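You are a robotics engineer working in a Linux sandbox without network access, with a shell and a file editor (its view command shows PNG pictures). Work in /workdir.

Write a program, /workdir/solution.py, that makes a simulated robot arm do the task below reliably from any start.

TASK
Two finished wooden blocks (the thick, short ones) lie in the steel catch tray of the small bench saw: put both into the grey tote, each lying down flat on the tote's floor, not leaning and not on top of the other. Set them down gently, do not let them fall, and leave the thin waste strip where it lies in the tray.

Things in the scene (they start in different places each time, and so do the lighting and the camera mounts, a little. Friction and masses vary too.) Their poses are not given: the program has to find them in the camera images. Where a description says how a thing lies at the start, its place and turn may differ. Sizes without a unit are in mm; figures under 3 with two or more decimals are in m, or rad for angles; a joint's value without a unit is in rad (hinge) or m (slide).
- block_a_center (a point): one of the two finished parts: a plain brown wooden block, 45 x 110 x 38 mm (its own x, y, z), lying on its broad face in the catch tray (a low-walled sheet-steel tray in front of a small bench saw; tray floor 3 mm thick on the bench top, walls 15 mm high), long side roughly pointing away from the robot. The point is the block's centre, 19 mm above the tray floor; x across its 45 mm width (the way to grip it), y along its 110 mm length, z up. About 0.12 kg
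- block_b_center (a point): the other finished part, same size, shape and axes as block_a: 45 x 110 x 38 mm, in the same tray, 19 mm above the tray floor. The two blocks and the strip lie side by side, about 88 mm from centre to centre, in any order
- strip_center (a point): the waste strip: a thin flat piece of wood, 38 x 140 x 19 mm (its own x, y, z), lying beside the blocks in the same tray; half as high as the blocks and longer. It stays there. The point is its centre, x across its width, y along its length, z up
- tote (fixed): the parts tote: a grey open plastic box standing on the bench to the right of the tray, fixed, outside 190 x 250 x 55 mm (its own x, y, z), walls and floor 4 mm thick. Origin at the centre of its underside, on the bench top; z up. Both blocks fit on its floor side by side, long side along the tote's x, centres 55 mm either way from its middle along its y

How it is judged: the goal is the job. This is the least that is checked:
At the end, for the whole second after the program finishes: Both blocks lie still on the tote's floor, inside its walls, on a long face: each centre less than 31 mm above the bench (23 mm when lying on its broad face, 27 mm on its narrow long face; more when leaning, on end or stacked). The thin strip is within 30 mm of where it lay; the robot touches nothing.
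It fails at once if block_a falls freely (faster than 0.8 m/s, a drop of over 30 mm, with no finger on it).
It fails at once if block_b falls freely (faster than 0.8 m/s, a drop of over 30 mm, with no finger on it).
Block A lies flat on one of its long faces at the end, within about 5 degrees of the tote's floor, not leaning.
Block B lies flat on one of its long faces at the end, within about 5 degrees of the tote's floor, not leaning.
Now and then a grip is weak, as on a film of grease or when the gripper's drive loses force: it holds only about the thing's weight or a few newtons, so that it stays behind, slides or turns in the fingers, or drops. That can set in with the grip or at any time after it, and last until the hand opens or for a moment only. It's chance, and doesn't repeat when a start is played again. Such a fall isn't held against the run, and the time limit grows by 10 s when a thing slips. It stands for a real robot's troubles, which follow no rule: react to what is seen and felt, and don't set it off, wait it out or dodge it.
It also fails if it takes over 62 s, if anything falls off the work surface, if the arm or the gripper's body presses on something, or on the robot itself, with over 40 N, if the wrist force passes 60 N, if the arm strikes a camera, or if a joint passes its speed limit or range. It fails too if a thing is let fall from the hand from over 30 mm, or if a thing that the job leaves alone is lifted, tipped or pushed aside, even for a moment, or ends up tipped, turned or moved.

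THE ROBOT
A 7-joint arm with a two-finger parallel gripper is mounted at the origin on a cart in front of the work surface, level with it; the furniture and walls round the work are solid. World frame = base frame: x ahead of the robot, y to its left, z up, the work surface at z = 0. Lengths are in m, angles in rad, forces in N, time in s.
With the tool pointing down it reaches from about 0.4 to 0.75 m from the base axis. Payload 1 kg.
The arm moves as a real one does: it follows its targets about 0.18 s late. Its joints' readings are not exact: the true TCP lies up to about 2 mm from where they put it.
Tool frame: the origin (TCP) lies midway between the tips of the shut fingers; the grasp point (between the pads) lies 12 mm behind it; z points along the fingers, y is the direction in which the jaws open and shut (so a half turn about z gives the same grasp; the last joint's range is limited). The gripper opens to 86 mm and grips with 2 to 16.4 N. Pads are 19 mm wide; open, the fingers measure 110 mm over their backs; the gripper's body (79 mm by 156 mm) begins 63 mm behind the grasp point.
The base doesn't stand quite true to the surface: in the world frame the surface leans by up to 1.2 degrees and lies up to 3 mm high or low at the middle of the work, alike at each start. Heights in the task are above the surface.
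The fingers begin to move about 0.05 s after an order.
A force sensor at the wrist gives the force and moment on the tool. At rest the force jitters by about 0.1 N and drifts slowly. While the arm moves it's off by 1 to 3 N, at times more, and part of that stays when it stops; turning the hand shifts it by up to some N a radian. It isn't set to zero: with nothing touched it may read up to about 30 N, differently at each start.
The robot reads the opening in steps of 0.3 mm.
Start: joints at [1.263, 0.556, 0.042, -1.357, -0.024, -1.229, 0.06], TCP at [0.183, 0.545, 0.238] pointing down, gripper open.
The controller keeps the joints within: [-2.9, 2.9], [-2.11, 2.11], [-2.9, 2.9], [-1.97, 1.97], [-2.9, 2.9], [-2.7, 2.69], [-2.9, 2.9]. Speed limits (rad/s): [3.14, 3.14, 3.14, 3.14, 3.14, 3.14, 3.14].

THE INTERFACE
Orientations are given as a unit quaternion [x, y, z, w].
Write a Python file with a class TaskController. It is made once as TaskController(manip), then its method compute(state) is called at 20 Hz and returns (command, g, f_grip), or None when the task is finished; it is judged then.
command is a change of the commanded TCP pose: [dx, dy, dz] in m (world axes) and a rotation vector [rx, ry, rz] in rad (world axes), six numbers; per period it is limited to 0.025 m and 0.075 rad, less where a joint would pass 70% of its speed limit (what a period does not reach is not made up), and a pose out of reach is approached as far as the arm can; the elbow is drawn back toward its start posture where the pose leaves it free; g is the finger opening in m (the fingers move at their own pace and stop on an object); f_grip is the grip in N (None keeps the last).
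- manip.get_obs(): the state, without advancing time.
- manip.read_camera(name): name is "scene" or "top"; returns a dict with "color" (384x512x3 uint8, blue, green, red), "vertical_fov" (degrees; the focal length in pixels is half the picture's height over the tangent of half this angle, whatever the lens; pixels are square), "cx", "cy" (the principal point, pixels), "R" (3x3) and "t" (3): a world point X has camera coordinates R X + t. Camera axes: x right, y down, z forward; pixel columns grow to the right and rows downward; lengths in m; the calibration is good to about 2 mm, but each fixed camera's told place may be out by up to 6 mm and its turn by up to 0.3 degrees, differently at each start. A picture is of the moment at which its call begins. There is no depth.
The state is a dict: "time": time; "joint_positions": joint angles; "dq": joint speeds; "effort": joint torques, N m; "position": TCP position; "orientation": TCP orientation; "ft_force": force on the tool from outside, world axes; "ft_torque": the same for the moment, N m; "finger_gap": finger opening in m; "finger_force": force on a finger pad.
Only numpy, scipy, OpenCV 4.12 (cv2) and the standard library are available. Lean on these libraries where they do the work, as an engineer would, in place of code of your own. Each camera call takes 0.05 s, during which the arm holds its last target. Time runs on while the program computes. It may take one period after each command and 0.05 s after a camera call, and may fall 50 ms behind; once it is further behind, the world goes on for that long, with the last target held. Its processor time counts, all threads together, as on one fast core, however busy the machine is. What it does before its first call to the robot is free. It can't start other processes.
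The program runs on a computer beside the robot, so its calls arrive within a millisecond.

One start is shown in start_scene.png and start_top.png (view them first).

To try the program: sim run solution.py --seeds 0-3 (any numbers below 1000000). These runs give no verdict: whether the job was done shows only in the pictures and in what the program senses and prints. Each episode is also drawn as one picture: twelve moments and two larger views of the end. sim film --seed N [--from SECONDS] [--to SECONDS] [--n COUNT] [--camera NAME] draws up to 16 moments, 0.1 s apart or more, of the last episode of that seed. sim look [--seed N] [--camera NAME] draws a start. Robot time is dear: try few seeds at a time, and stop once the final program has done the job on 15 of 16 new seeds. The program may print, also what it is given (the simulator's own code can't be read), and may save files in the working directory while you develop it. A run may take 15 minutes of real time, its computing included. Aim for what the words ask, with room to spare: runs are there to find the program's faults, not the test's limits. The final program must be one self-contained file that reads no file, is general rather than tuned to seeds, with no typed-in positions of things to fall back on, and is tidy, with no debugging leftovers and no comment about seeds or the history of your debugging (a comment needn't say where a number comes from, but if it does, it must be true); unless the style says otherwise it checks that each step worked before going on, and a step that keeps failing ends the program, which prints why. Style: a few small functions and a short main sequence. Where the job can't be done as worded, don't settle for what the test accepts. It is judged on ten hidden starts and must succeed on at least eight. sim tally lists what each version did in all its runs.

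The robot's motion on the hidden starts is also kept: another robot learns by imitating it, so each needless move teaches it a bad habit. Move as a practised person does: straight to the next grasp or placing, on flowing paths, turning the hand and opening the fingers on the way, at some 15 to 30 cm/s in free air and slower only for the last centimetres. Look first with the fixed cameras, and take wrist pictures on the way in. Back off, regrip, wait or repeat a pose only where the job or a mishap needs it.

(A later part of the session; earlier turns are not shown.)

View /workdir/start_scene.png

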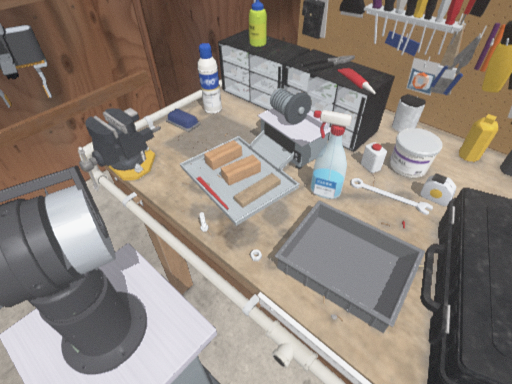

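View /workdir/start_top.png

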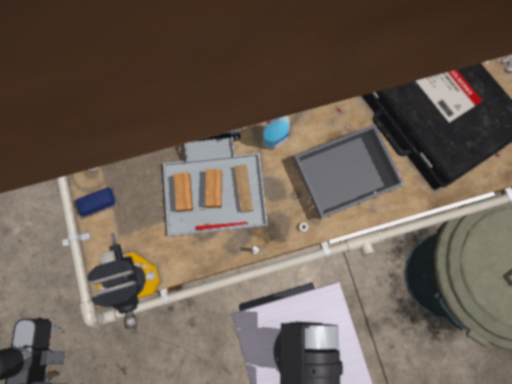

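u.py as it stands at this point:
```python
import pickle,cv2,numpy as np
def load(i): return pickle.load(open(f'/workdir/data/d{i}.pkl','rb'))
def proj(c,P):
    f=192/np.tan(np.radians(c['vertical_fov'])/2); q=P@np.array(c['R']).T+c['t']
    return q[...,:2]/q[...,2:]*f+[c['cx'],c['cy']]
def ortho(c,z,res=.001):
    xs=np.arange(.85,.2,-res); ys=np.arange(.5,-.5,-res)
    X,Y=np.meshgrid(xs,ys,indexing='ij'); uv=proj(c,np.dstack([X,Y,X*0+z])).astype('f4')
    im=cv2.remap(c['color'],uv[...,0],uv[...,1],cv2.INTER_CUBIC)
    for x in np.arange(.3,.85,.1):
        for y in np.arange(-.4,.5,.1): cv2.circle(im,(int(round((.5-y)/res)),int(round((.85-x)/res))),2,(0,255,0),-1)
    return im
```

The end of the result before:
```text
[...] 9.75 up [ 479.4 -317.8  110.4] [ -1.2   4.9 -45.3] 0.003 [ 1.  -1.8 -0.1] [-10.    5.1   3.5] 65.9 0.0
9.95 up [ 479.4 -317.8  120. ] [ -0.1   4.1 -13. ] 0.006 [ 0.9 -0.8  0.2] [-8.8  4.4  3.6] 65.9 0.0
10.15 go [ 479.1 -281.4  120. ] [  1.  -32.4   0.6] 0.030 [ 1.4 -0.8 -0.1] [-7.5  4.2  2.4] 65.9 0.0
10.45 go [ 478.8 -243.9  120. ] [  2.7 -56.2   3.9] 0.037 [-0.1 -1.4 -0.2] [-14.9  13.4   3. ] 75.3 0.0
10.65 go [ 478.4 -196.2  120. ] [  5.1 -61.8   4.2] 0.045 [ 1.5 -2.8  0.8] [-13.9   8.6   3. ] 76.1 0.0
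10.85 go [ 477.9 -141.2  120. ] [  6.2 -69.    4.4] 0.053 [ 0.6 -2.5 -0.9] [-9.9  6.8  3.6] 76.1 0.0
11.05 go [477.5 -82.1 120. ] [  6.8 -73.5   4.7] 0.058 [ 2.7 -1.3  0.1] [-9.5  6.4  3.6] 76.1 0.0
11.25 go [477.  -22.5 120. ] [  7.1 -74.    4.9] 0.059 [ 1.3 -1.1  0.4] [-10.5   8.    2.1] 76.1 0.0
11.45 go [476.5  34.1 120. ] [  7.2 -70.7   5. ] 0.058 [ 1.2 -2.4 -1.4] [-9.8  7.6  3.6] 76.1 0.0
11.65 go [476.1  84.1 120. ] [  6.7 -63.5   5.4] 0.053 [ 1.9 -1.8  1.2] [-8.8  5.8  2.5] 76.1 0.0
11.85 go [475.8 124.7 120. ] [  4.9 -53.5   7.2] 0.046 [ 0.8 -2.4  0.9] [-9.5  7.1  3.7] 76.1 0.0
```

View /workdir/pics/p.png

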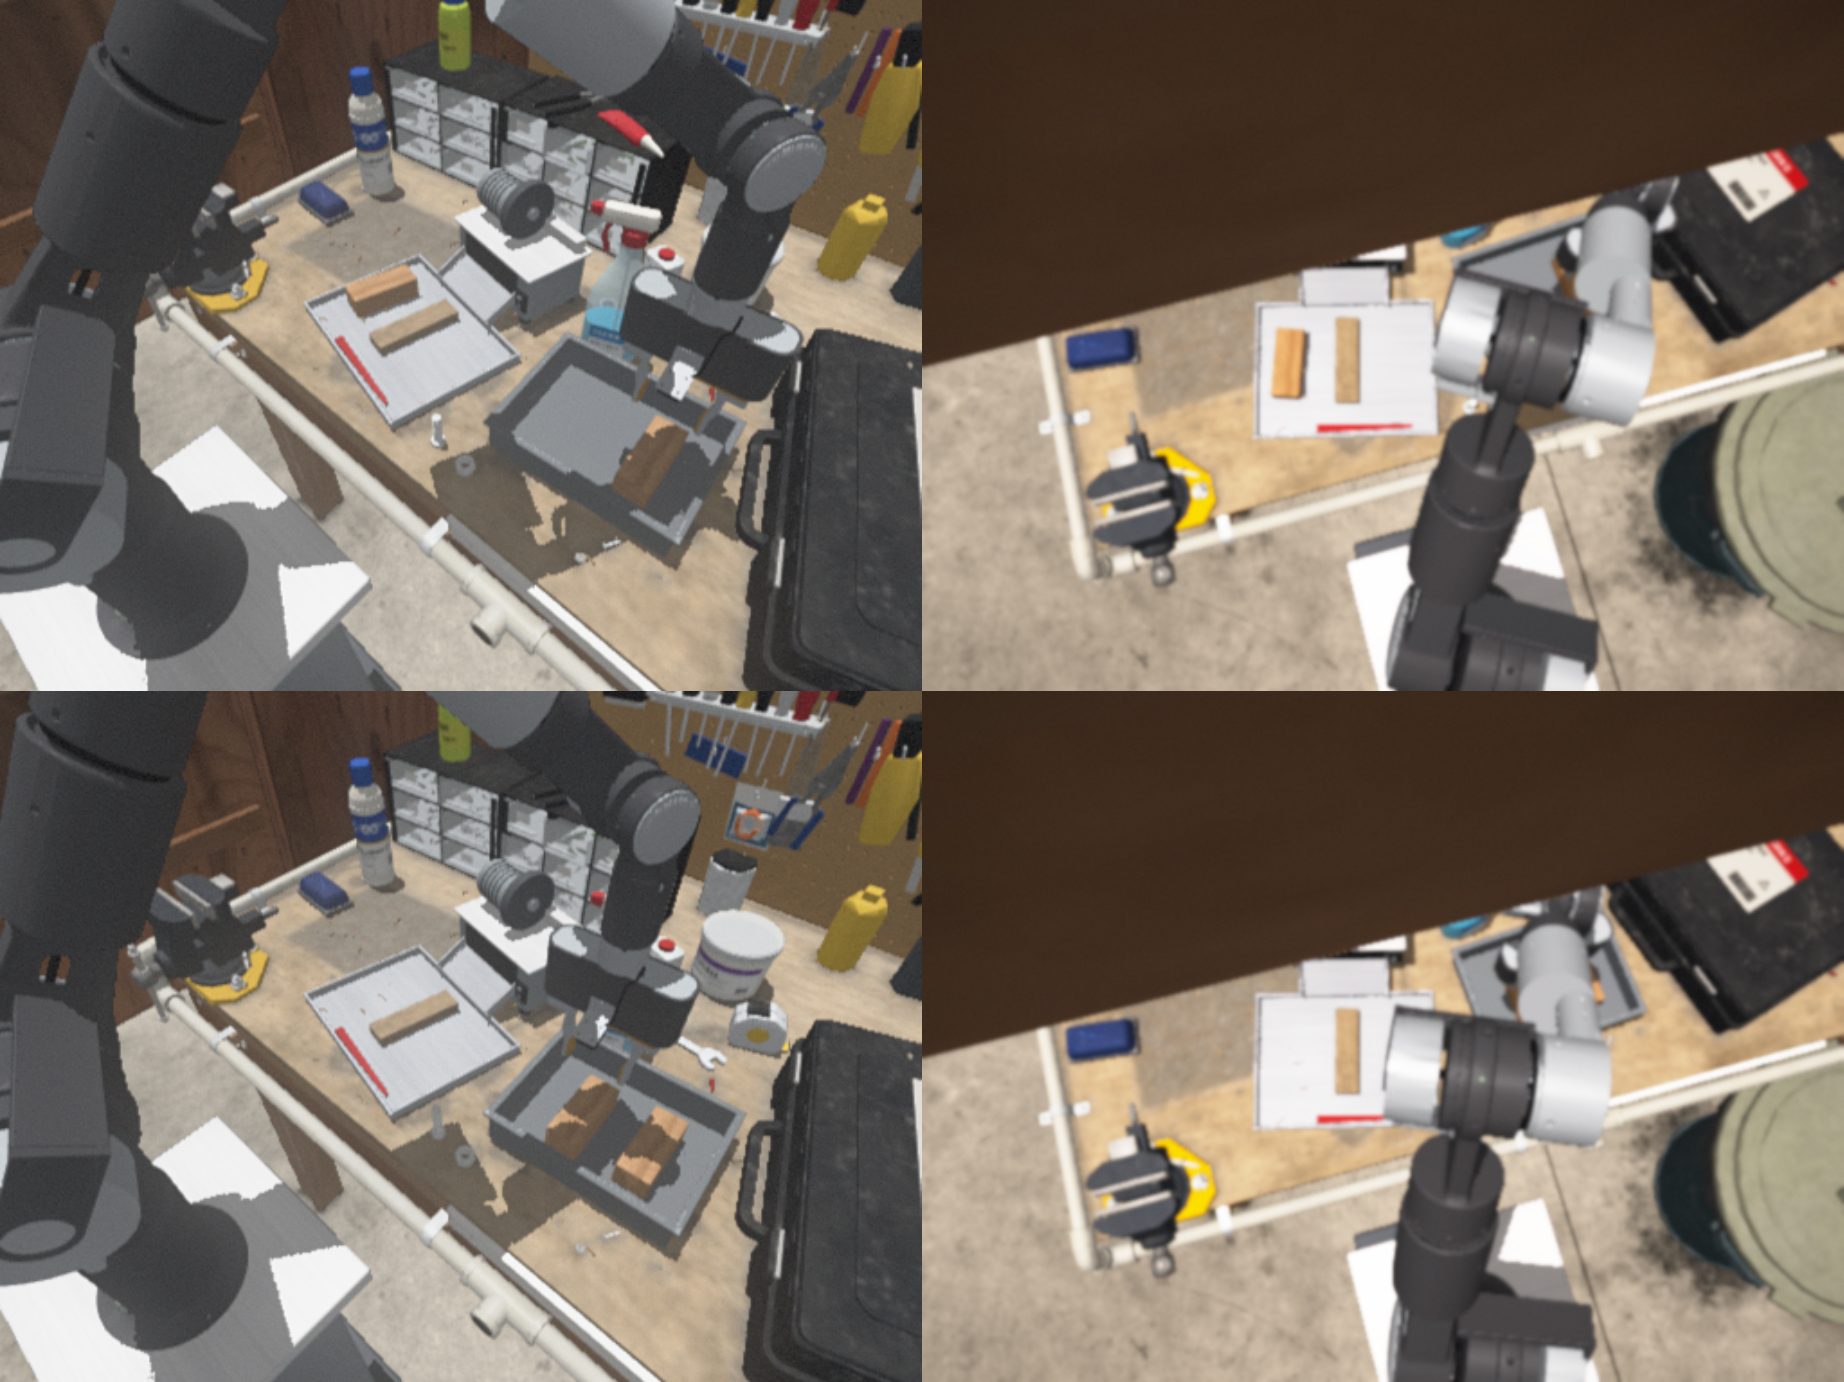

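```bash
cd /workdir; python3 - <<'E'
from u import *
import pickle
log,pics=pickle.load(open('data/probe.pkl','rb'))
last=None
for tag,st,p,q in log:
    if tag!=last: print(tag,round(st['time'],2),st['position'].round(4),st['joint_positions'].round(2))
    last=tag
d=load(8)
cv2.imwrite('pics/z.png',np.vstack([cv2.resize(d[n]['color'][40:340],None,fx=3,fy=3,interpolation=cv2.INTER_CUBIC) for n in('scene','top')]))
E
```

View /workdir/pics/z.png

```text
go 0.0 [0.1813 0.5418 0.2354] [ 1.26  0.56  0.04 -1.37 -0.02 -1.23  0.06]
w 4.25 [ 0.44   -0.0007  0.0217] [ 0.28  0.75 -0.32 -1.9   0.42 -0.55  0.02]
close 4.5 [ 4.396e-01 -4.000e-04  1.770e-02] [ 0.27  0.76 -0.32 -1.9   0.42 -0.54  0.02]
carry 5.4 [ 4.394e-01 -4.000e-04  1.720e-02] [ 0.27  0.76 -0.32 -1.9   0.42 -0.54  0.02]
touch 8.35 [ 0.482  -0.3151  0.0228] [-0.48  0.85 -0.1  -1.53  0.11 -0.75 -0.7 ]
open 8.75 [ 0.482  -0.3151  0.0226] [-0.49  0.85 -0.08 -1.54  0.1  -0.76 -0.69]
up 9.25 [ 0.4811 -0.3145  0.0128] [-0.5   0.86 -0.07 -1.55  0.08 -0.73 -0.67]
go 10.15 [ 0.4801 -0.3138  0.1206] [-0.51  0.69 -0.05 -1.49  0.05 -0.95 -0.65]
w 12.9 [0.479  0.1632 0.0243] [ 0.47  0.76 -0.13 -1.76  0.14 -0.62  0.59]
close 13.15 [0.4782 0.1626 0.0179] [ 0.47  0.77 -0.13 -1.76  0.14 -0.61  0.59]
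carry 14.05 [0.4781 0.1629 0.0174] [ 0.46  0.77 -0.12 -1.76  0.14 -0.61  0.6 ]
touch 17.35 [ 0.4741 -0.2231  0.024 ] [-0.38  0.76 -0.03 -1.73  0.03 -0.64 -0.49]
open 17.75 [ 0.4751 -0.223   0.022 ] [-0.38  0.76 -0.03 -1.73  0.04 -0.64 -0.49]
up 18.25 [ 0.4748 -0.221   0.0141] [-0.38  0.77 -0.02 -1.74  0.04 -0.62 -0.5 ]
```

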